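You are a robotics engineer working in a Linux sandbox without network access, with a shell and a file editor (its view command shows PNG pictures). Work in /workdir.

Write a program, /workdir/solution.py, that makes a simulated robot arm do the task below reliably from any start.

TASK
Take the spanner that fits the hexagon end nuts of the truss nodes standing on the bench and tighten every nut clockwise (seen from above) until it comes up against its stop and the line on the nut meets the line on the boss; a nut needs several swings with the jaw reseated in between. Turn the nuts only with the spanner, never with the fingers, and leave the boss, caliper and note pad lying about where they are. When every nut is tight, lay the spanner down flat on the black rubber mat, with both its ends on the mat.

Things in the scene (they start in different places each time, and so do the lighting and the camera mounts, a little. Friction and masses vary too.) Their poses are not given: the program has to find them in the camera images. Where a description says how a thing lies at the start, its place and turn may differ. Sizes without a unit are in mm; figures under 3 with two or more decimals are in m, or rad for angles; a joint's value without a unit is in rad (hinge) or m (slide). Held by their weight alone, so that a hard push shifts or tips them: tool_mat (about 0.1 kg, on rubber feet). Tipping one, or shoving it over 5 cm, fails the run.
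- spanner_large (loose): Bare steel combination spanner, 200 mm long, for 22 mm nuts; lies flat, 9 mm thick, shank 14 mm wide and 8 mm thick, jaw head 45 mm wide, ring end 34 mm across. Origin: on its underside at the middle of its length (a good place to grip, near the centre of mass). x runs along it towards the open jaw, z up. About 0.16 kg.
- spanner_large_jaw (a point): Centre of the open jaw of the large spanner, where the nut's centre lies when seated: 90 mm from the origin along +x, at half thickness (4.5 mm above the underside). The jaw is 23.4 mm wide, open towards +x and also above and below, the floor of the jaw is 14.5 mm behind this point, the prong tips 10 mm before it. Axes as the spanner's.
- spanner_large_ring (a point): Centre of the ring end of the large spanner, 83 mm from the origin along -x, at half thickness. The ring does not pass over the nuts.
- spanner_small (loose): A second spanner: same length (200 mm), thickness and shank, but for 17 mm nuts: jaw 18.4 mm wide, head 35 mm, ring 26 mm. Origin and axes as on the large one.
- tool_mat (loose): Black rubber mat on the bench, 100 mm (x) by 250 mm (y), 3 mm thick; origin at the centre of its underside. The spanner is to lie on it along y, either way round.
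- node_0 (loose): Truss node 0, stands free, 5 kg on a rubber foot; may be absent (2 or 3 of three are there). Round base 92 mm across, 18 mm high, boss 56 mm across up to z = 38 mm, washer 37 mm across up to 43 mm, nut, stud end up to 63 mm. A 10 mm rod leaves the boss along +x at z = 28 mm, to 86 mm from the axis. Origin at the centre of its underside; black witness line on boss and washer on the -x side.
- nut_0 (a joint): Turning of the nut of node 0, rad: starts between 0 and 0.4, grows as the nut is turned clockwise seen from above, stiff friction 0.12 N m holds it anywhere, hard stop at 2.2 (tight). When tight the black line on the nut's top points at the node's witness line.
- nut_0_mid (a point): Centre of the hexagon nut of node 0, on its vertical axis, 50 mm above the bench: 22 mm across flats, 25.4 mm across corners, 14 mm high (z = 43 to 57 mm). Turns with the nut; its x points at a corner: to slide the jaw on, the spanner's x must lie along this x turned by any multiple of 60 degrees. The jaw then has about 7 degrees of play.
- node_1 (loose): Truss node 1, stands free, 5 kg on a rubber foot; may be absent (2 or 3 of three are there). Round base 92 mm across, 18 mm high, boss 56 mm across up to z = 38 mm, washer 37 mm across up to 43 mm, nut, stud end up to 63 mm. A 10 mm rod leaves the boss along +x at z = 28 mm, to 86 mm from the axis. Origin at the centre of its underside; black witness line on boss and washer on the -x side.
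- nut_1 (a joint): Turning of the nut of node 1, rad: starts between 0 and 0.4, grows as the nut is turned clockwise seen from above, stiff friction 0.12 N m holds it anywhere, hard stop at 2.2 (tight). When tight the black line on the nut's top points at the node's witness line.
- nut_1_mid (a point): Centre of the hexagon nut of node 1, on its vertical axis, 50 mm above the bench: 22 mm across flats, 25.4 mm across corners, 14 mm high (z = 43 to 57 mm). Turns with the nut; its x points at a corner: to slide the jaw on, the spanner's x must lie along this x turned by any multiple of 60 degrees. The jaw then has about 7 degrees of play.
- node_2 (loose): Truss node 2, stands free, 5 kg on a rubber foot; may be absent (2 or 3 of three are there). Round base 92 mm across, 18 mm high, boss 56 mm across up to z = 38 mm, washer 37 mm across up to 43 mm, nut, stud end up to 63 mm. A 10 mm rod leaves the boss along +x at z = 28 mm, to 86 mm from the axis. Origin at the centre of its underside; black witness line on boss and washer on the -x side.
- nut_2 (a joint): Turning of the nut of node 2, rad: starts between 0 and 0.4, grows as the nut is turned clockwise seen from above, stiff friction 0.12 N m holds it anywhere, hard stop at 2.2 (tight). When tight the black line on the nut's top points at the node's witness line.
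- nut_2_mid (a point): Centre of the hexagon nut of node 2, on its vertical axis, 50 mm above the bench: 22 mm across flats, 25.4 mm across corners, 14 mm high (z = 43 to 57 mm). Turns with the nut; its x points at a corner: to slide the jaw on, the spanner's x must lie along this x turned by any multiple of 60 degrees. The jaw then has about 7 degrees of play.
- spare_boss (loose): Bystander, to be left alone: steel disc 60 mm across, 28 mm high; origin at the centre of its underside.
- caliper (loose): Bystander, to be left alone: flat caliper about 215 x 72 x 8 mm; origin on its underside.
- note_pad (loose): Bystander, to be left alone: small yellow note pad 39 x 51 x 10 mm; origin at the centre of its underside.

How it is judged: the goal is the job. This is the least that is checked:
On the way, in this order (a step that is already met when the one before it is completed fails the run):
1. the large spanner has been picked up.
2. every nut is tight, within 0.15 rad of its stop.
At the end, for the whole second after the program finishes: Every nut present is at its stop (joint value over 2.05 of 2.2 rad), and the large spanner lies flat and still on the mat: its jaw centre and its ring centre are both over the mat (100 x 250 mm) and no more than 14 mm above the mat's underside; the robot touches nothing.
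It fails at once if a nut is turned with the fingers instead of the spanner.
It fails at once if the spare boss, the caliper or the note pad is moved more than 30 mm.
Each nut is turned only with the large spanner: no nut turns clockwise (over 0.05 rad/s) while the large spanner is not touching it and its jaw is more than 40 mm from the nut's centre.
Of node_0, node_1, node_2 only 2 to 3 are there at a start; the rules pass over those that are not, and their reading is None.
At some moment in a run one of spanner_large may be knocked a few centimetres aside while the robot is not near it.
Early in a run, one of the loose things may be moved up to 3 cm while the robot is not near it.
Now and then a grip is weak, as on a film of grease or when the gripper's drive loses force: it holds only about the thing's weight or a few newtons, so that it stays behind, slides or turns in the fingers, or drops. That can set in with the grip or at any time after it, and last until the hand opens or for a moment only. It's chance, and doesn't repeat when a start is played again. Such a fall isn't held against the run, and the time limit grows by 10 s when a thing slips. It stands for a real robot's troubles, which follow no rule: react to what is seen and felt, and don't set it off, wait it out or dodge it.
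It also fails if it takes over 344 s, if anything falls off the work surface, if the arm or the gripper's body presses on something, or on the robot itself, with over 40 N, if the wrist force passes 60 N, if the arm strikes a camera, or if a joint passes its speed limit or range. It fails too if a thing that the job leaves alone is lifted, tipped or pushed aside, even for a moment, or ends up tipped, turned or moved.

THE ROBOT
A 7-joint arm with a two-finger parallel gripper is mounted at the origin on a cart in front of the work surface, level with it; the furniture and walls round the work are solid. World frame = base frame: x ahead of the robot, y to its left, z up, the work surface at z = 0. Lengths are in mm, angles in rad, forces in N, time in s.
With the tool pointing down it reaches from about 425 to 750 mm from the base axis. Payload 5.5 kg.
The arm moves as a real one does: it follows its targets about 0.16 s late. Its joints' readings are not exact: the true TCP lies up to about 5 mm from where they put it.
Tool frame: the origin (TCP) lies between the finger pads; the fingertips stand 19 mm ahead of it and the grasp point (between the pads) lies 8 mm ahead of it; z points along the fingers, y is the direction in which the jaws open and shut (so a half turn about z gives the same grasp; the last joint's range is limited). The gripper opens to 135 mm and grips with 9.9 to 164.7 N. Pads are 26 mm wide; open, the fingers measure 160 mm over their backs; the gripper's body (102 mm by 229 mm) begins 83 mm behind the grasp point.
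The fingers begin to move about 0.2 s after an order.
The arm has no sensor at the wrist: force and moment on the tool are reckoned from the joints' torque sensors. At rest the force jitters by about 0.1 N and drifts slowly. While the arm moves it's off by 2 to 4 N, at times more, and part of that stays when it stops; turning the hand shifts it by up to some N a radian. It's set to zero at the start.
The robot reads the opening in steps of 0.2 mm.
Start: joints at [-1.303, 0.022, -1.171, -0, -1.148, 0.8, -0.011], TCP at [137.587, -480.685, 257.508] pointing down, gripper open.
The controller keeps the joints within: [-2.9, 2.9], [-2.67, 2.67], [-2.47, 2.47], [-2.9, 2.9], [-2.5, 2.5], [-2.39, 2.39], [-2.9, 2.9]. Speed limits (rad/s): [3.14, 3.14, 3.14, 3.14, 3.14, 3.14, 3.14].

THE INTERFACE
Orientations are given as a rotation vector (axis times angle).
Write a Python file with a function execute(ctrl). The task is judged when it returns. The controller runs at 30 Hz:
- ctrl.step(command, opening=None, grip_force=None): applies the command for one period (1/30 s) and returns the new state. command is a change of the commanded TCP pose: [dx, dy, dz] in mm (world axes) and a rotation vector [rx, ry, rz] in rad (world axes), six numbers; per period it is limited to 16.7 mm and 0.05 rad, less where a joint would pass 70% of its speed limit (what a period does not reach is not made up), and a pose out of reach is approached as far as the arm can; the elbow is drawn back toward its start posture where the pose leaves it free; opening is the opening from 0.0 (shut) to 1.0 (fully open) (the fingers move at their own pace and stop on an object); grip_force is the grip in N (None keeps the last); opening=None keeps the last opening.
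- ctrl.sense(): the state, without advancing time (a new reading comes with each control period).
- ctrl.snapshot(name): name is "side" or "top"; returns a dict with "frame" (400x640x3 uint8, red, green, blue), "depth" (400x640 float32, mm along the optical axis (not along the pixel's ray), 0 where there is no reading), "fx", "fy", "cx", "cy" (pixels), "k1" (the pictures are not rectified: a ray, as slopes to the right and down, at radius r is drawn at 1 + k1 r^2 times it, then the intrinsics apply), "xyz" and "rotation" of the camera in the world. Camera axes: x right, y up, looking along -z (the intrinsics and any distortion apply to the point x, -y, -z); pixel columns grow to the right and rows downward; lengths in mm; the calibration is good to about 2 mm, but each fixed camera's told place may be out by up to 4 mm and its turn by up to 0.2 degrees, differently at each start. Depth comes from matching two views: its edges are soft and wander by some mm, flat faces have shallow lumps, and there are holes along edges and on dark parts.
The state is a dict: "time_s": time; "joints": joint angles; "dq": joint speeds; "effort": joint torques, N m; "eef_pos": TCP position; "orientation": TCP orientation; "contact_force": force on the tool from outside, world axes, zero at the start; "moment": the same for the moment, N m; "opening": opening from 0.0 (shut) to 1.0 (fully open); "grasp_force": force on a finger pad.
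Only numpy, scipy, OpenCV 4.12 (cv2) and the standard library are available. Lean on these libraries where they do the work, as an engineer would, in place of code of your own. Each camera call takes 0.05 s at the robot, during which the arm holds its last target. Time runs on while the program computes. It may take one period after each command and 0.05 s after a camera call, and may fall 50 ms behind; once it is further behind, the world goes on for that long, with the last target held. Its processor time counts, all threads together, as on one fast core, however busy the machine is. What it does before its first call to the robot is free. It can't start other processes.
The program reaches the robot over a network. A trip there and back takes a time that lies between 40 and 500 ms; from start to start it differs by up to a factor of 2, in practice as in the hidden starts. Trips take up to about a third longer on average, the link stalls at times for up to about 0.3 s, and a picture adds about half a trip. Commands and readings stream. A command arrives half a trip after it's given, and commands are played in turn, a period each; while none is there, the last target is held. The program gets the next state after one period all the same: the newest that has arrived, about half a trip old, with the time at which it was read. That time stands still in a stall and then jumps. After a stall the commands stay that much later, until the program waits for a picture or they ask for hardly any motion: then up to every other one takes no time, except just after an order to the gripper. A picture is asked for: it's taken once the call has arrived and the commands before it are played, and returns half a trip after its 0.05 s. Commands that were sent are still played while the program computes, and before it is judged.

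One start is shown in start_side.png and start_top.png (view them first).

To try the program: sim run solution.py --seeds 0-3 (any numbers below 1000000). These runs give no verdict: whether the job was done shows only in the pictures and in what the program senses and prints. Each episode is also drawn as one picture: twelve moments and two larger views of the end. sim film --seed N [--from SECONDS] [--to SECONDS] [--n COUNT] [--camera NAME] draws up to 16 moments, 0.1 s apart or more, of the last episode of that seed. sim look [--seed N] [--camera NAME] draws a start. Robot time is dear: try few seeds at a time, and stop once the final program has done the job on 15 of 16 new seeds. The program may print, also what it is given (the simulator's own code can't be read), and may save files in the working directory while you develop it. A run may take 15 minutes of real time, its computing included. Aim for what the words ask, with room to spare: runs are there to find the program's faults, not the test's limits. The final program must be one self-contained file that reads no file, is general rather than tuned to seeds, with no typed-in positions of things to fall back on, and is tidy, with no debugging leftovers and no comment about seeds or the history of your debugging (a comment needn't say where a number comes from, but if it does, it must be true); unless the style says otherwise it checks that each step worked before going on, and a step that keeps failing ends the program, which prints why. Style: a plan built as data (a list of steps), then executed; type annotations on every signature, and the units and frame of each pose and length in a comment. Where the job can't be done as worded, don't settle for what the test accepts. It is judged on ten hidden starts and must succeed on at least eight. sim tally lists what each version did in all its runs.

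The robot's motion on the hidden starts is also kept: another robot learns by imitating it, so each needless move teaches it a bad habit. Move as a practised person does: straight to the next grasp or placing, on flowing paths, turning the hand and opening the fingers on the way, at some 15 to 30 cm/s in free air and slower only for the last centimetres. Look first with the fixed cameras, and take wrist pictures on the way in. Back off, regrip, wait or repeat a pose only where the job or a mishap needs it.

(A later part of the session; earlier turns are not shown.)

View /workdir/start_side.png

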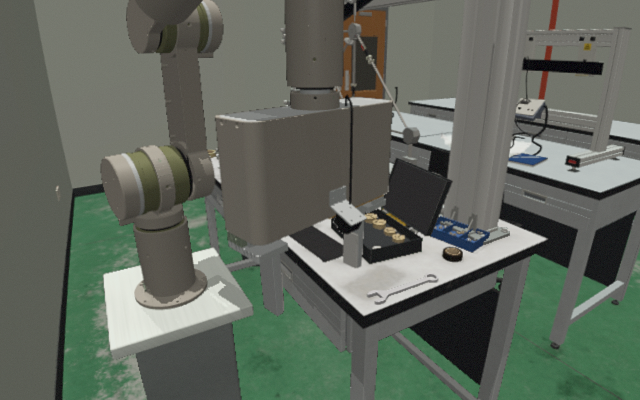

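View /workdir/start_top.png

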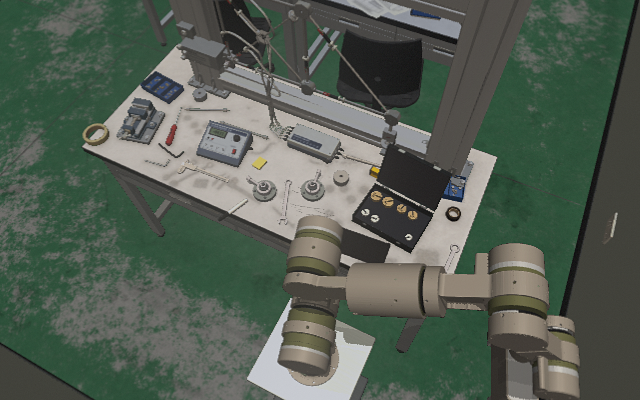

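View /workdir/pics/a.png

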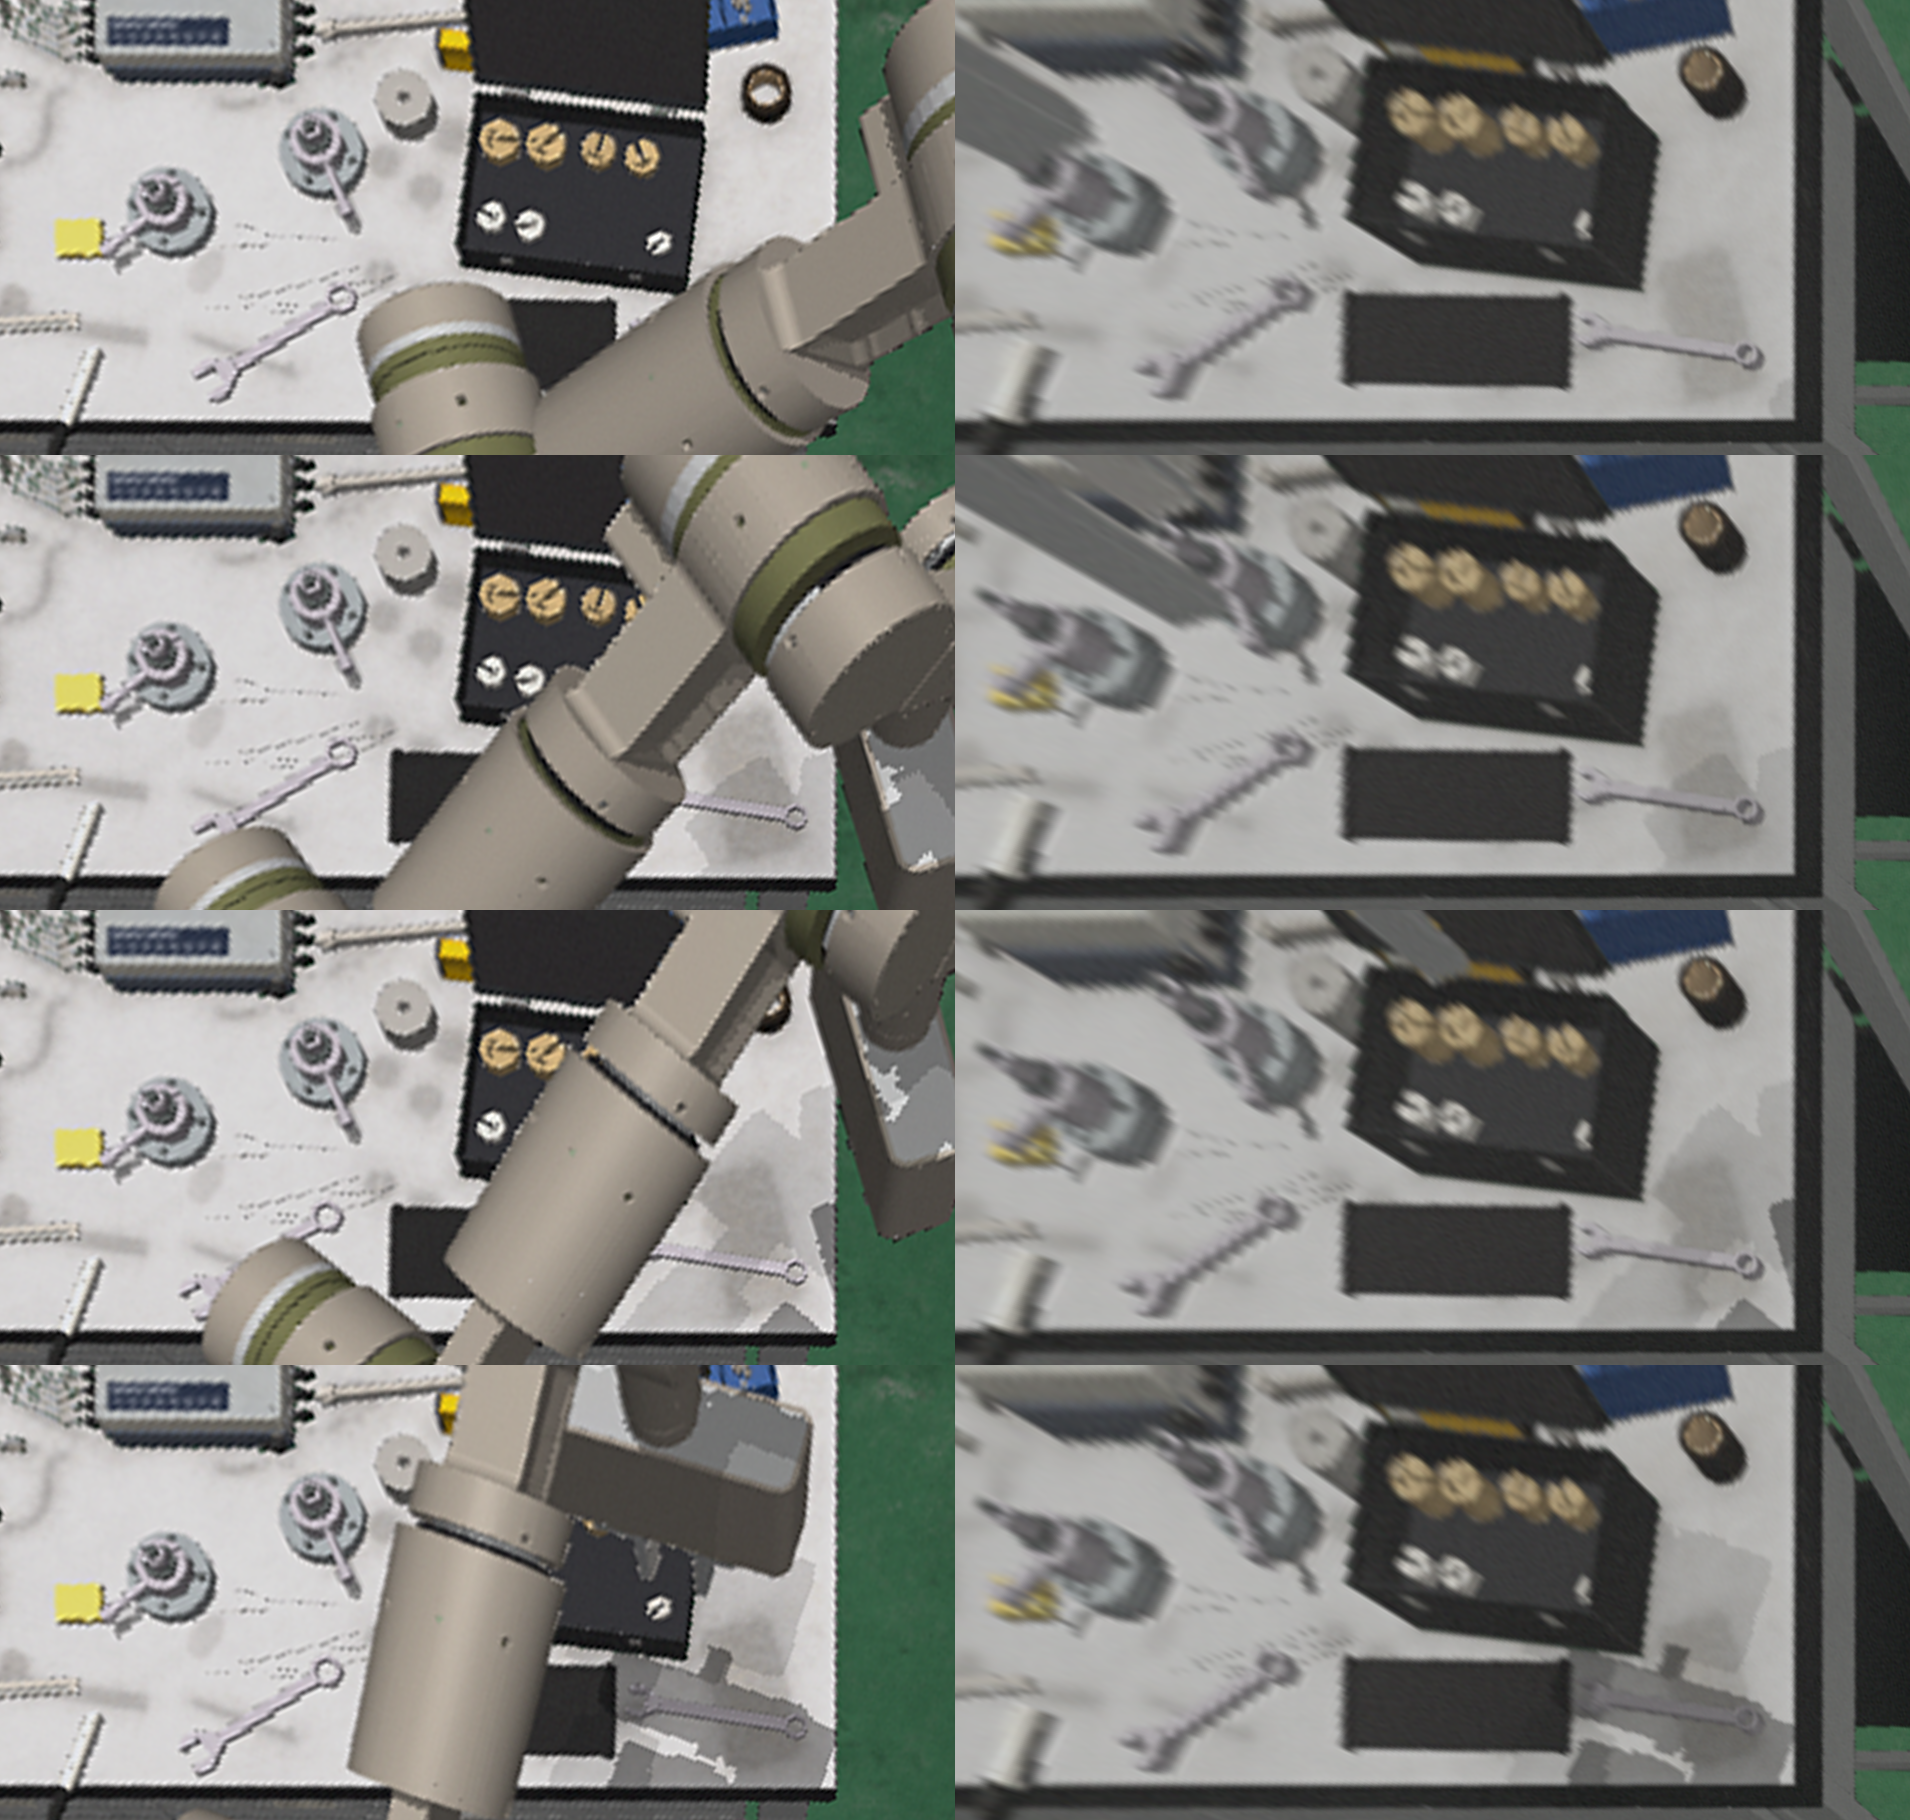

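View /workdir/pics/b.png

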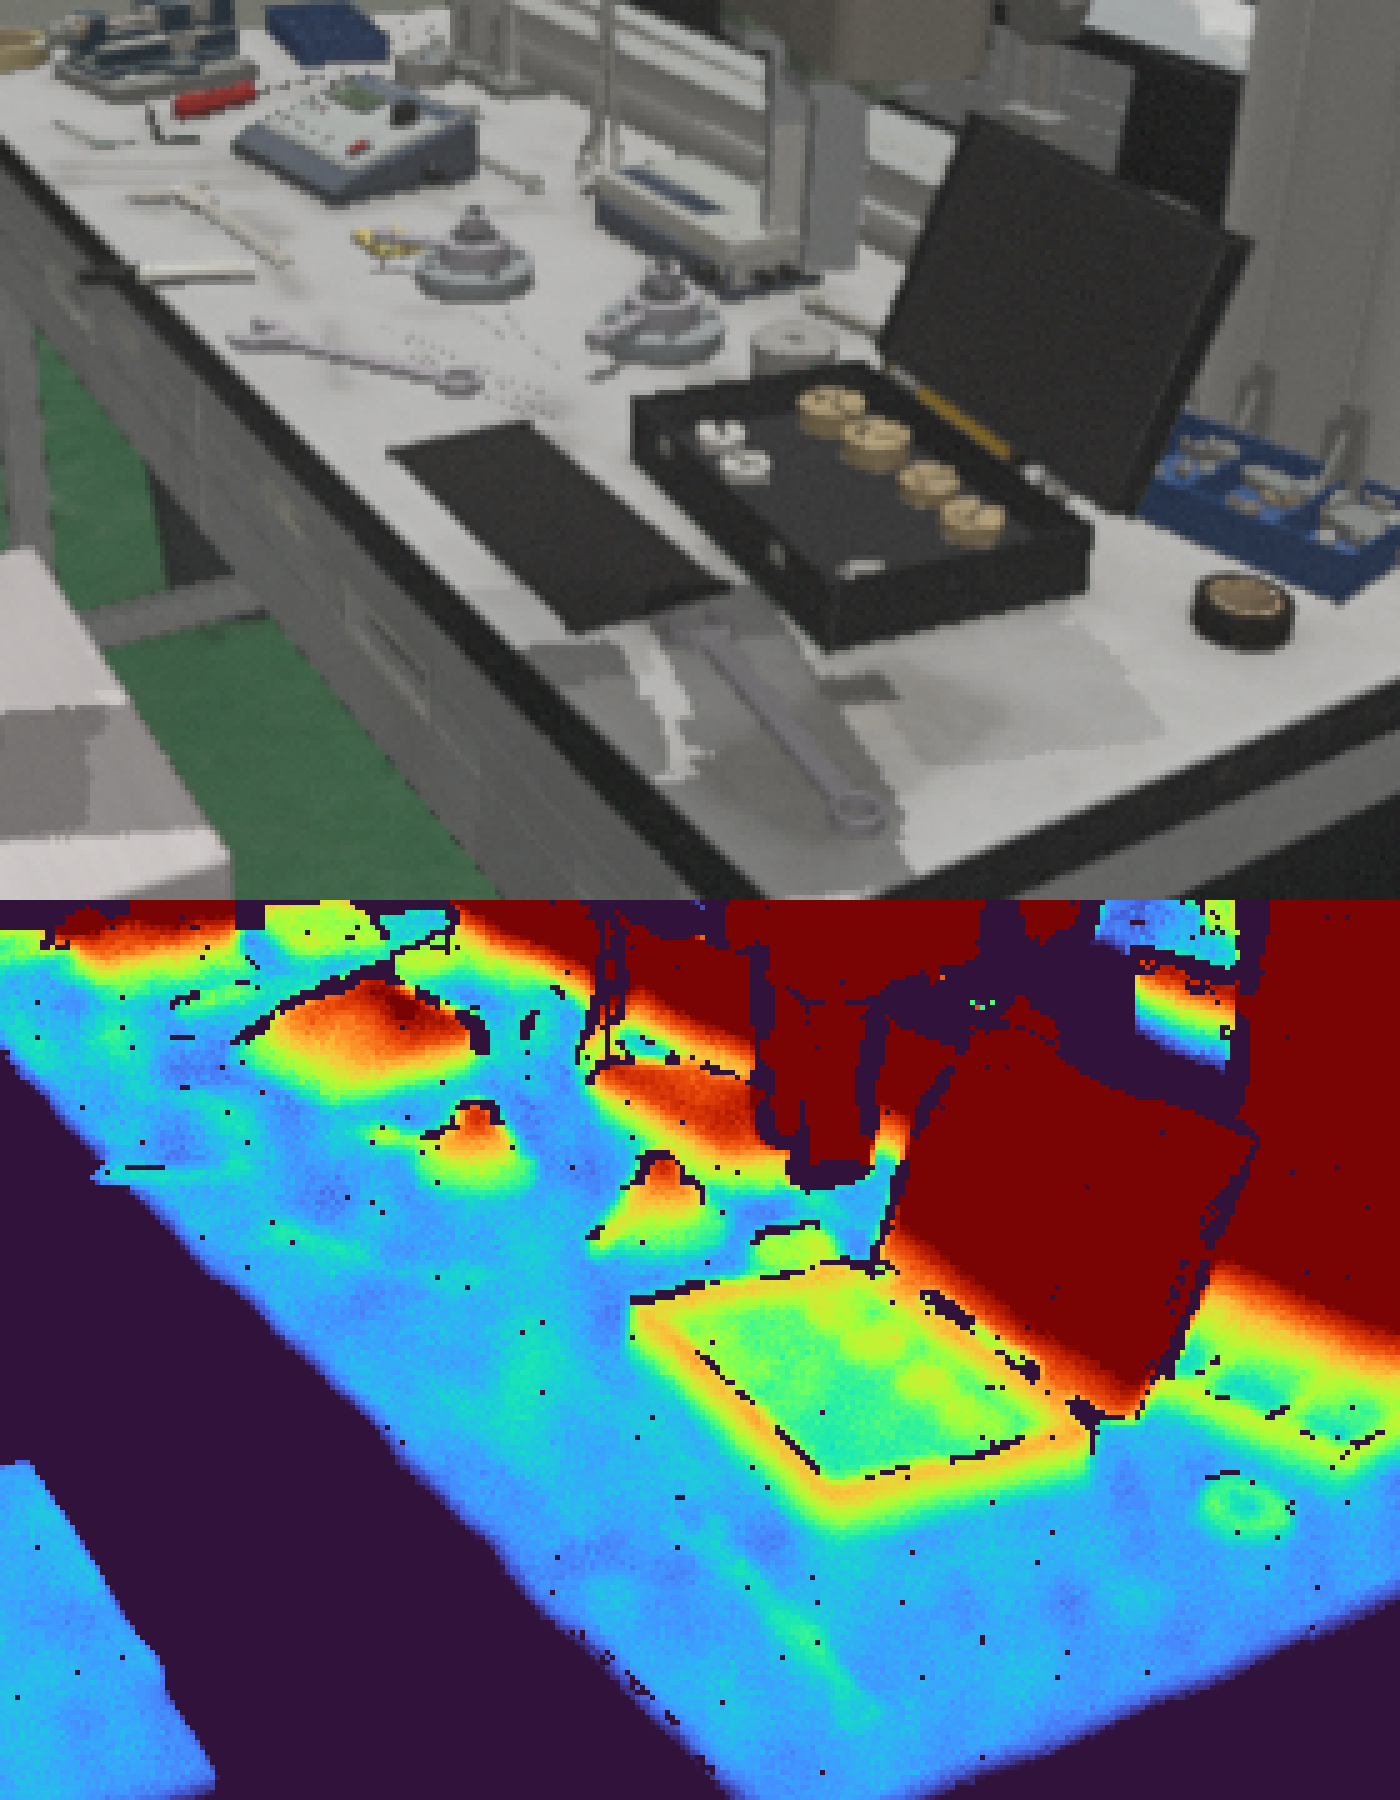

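```bash
cd /workdir; mkdir -p d2; cat > grab2.py <<'E'
import numpy as np, pickle, time
from scipy.spatial.transform import Rotation as R
def execute(ctrl):
    s=ctrl.sense(); out={'start':(ctrl.snapshot('top'),ctrl.snapshot('side'))}
    def down(y): return R.from_euler('z',y)*R.from_euler('x',np.pi)
    cur=[s['eef_pos'].copy(),R.from_rotvec(s['orientation'])]
    y0=1.8496; p0=cur[0].copy(); p=np.array([345,-185,310]); y=2.6; n=54
    for i in range(1,n+8):
        t=min(i/n,1); a=t**3*(10-15*t+6*t*t)
        pp=p0+(p-p0)*a; r=down(y0+(y-y0)*a)
        s=ctrl.step(np.r_[pp-cur[0],(r*cur[1].inv()).as_rotvec()],opening=0.4); cur[:]=pp,r
    out['look']=(ctrl.snapshot('top'),ctrl.snapshot('side'))
    print(s['joints'].round(2), out['look'][0]['xyz'])
    pickle.dump(out,open('d2/%d.pkl'%int(out['look'][0]['xyz'][0]*-1000),'wb'))
E
sim run grab2.py --seeds 0-15 > logs/g2.txt; python3 - <<'E'
import re,os,glob
t=open('logs/g2.txt').read()
for m in re.finditer(r'seed (\d+): ran.*?\] \[\s*(-[\d.]+)',t,re.S):
    os.rename('d2/%d.pkl'%int(float(m[2])*-1000),'d2/s%02d.pkl'%int(m[1]))
from ortho import *
ims=[]
for f in sorted(glob.glob('d2/s*')):
    d=pickle.load(open(f,'rb'))
    ims.append(np.hstack([ortho(c,c['frame'],z=4,x0=330,x1=730,y0=-400,y1=550,s=1.0)[...,::-1] for c in d['look']]))
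for k in range(4): cv2.imwrite('pics/o%d.png'%k,np.vstack(ims[4*k:4*k+4]))
E
head -5 logs/g2.txt
```

View /workdir/pics/o0.png

View /workdir/pics/o2.png

View /workdir/pics/o3.png

```text
seed 0: ran (4.27 s)
  peaks (forces smoothed over 0.04 s; joint_speed as a share of its limit): {'wrist_N': 1.23, 'joint_speed': 0.27}
  printed:
    [-0.51 -0.24 -1.27  0.   -1.3   0.8   0.03] [-276.70721579 -199.25029028 1569.39137941]
seed 1: ran (4.28 s)
```

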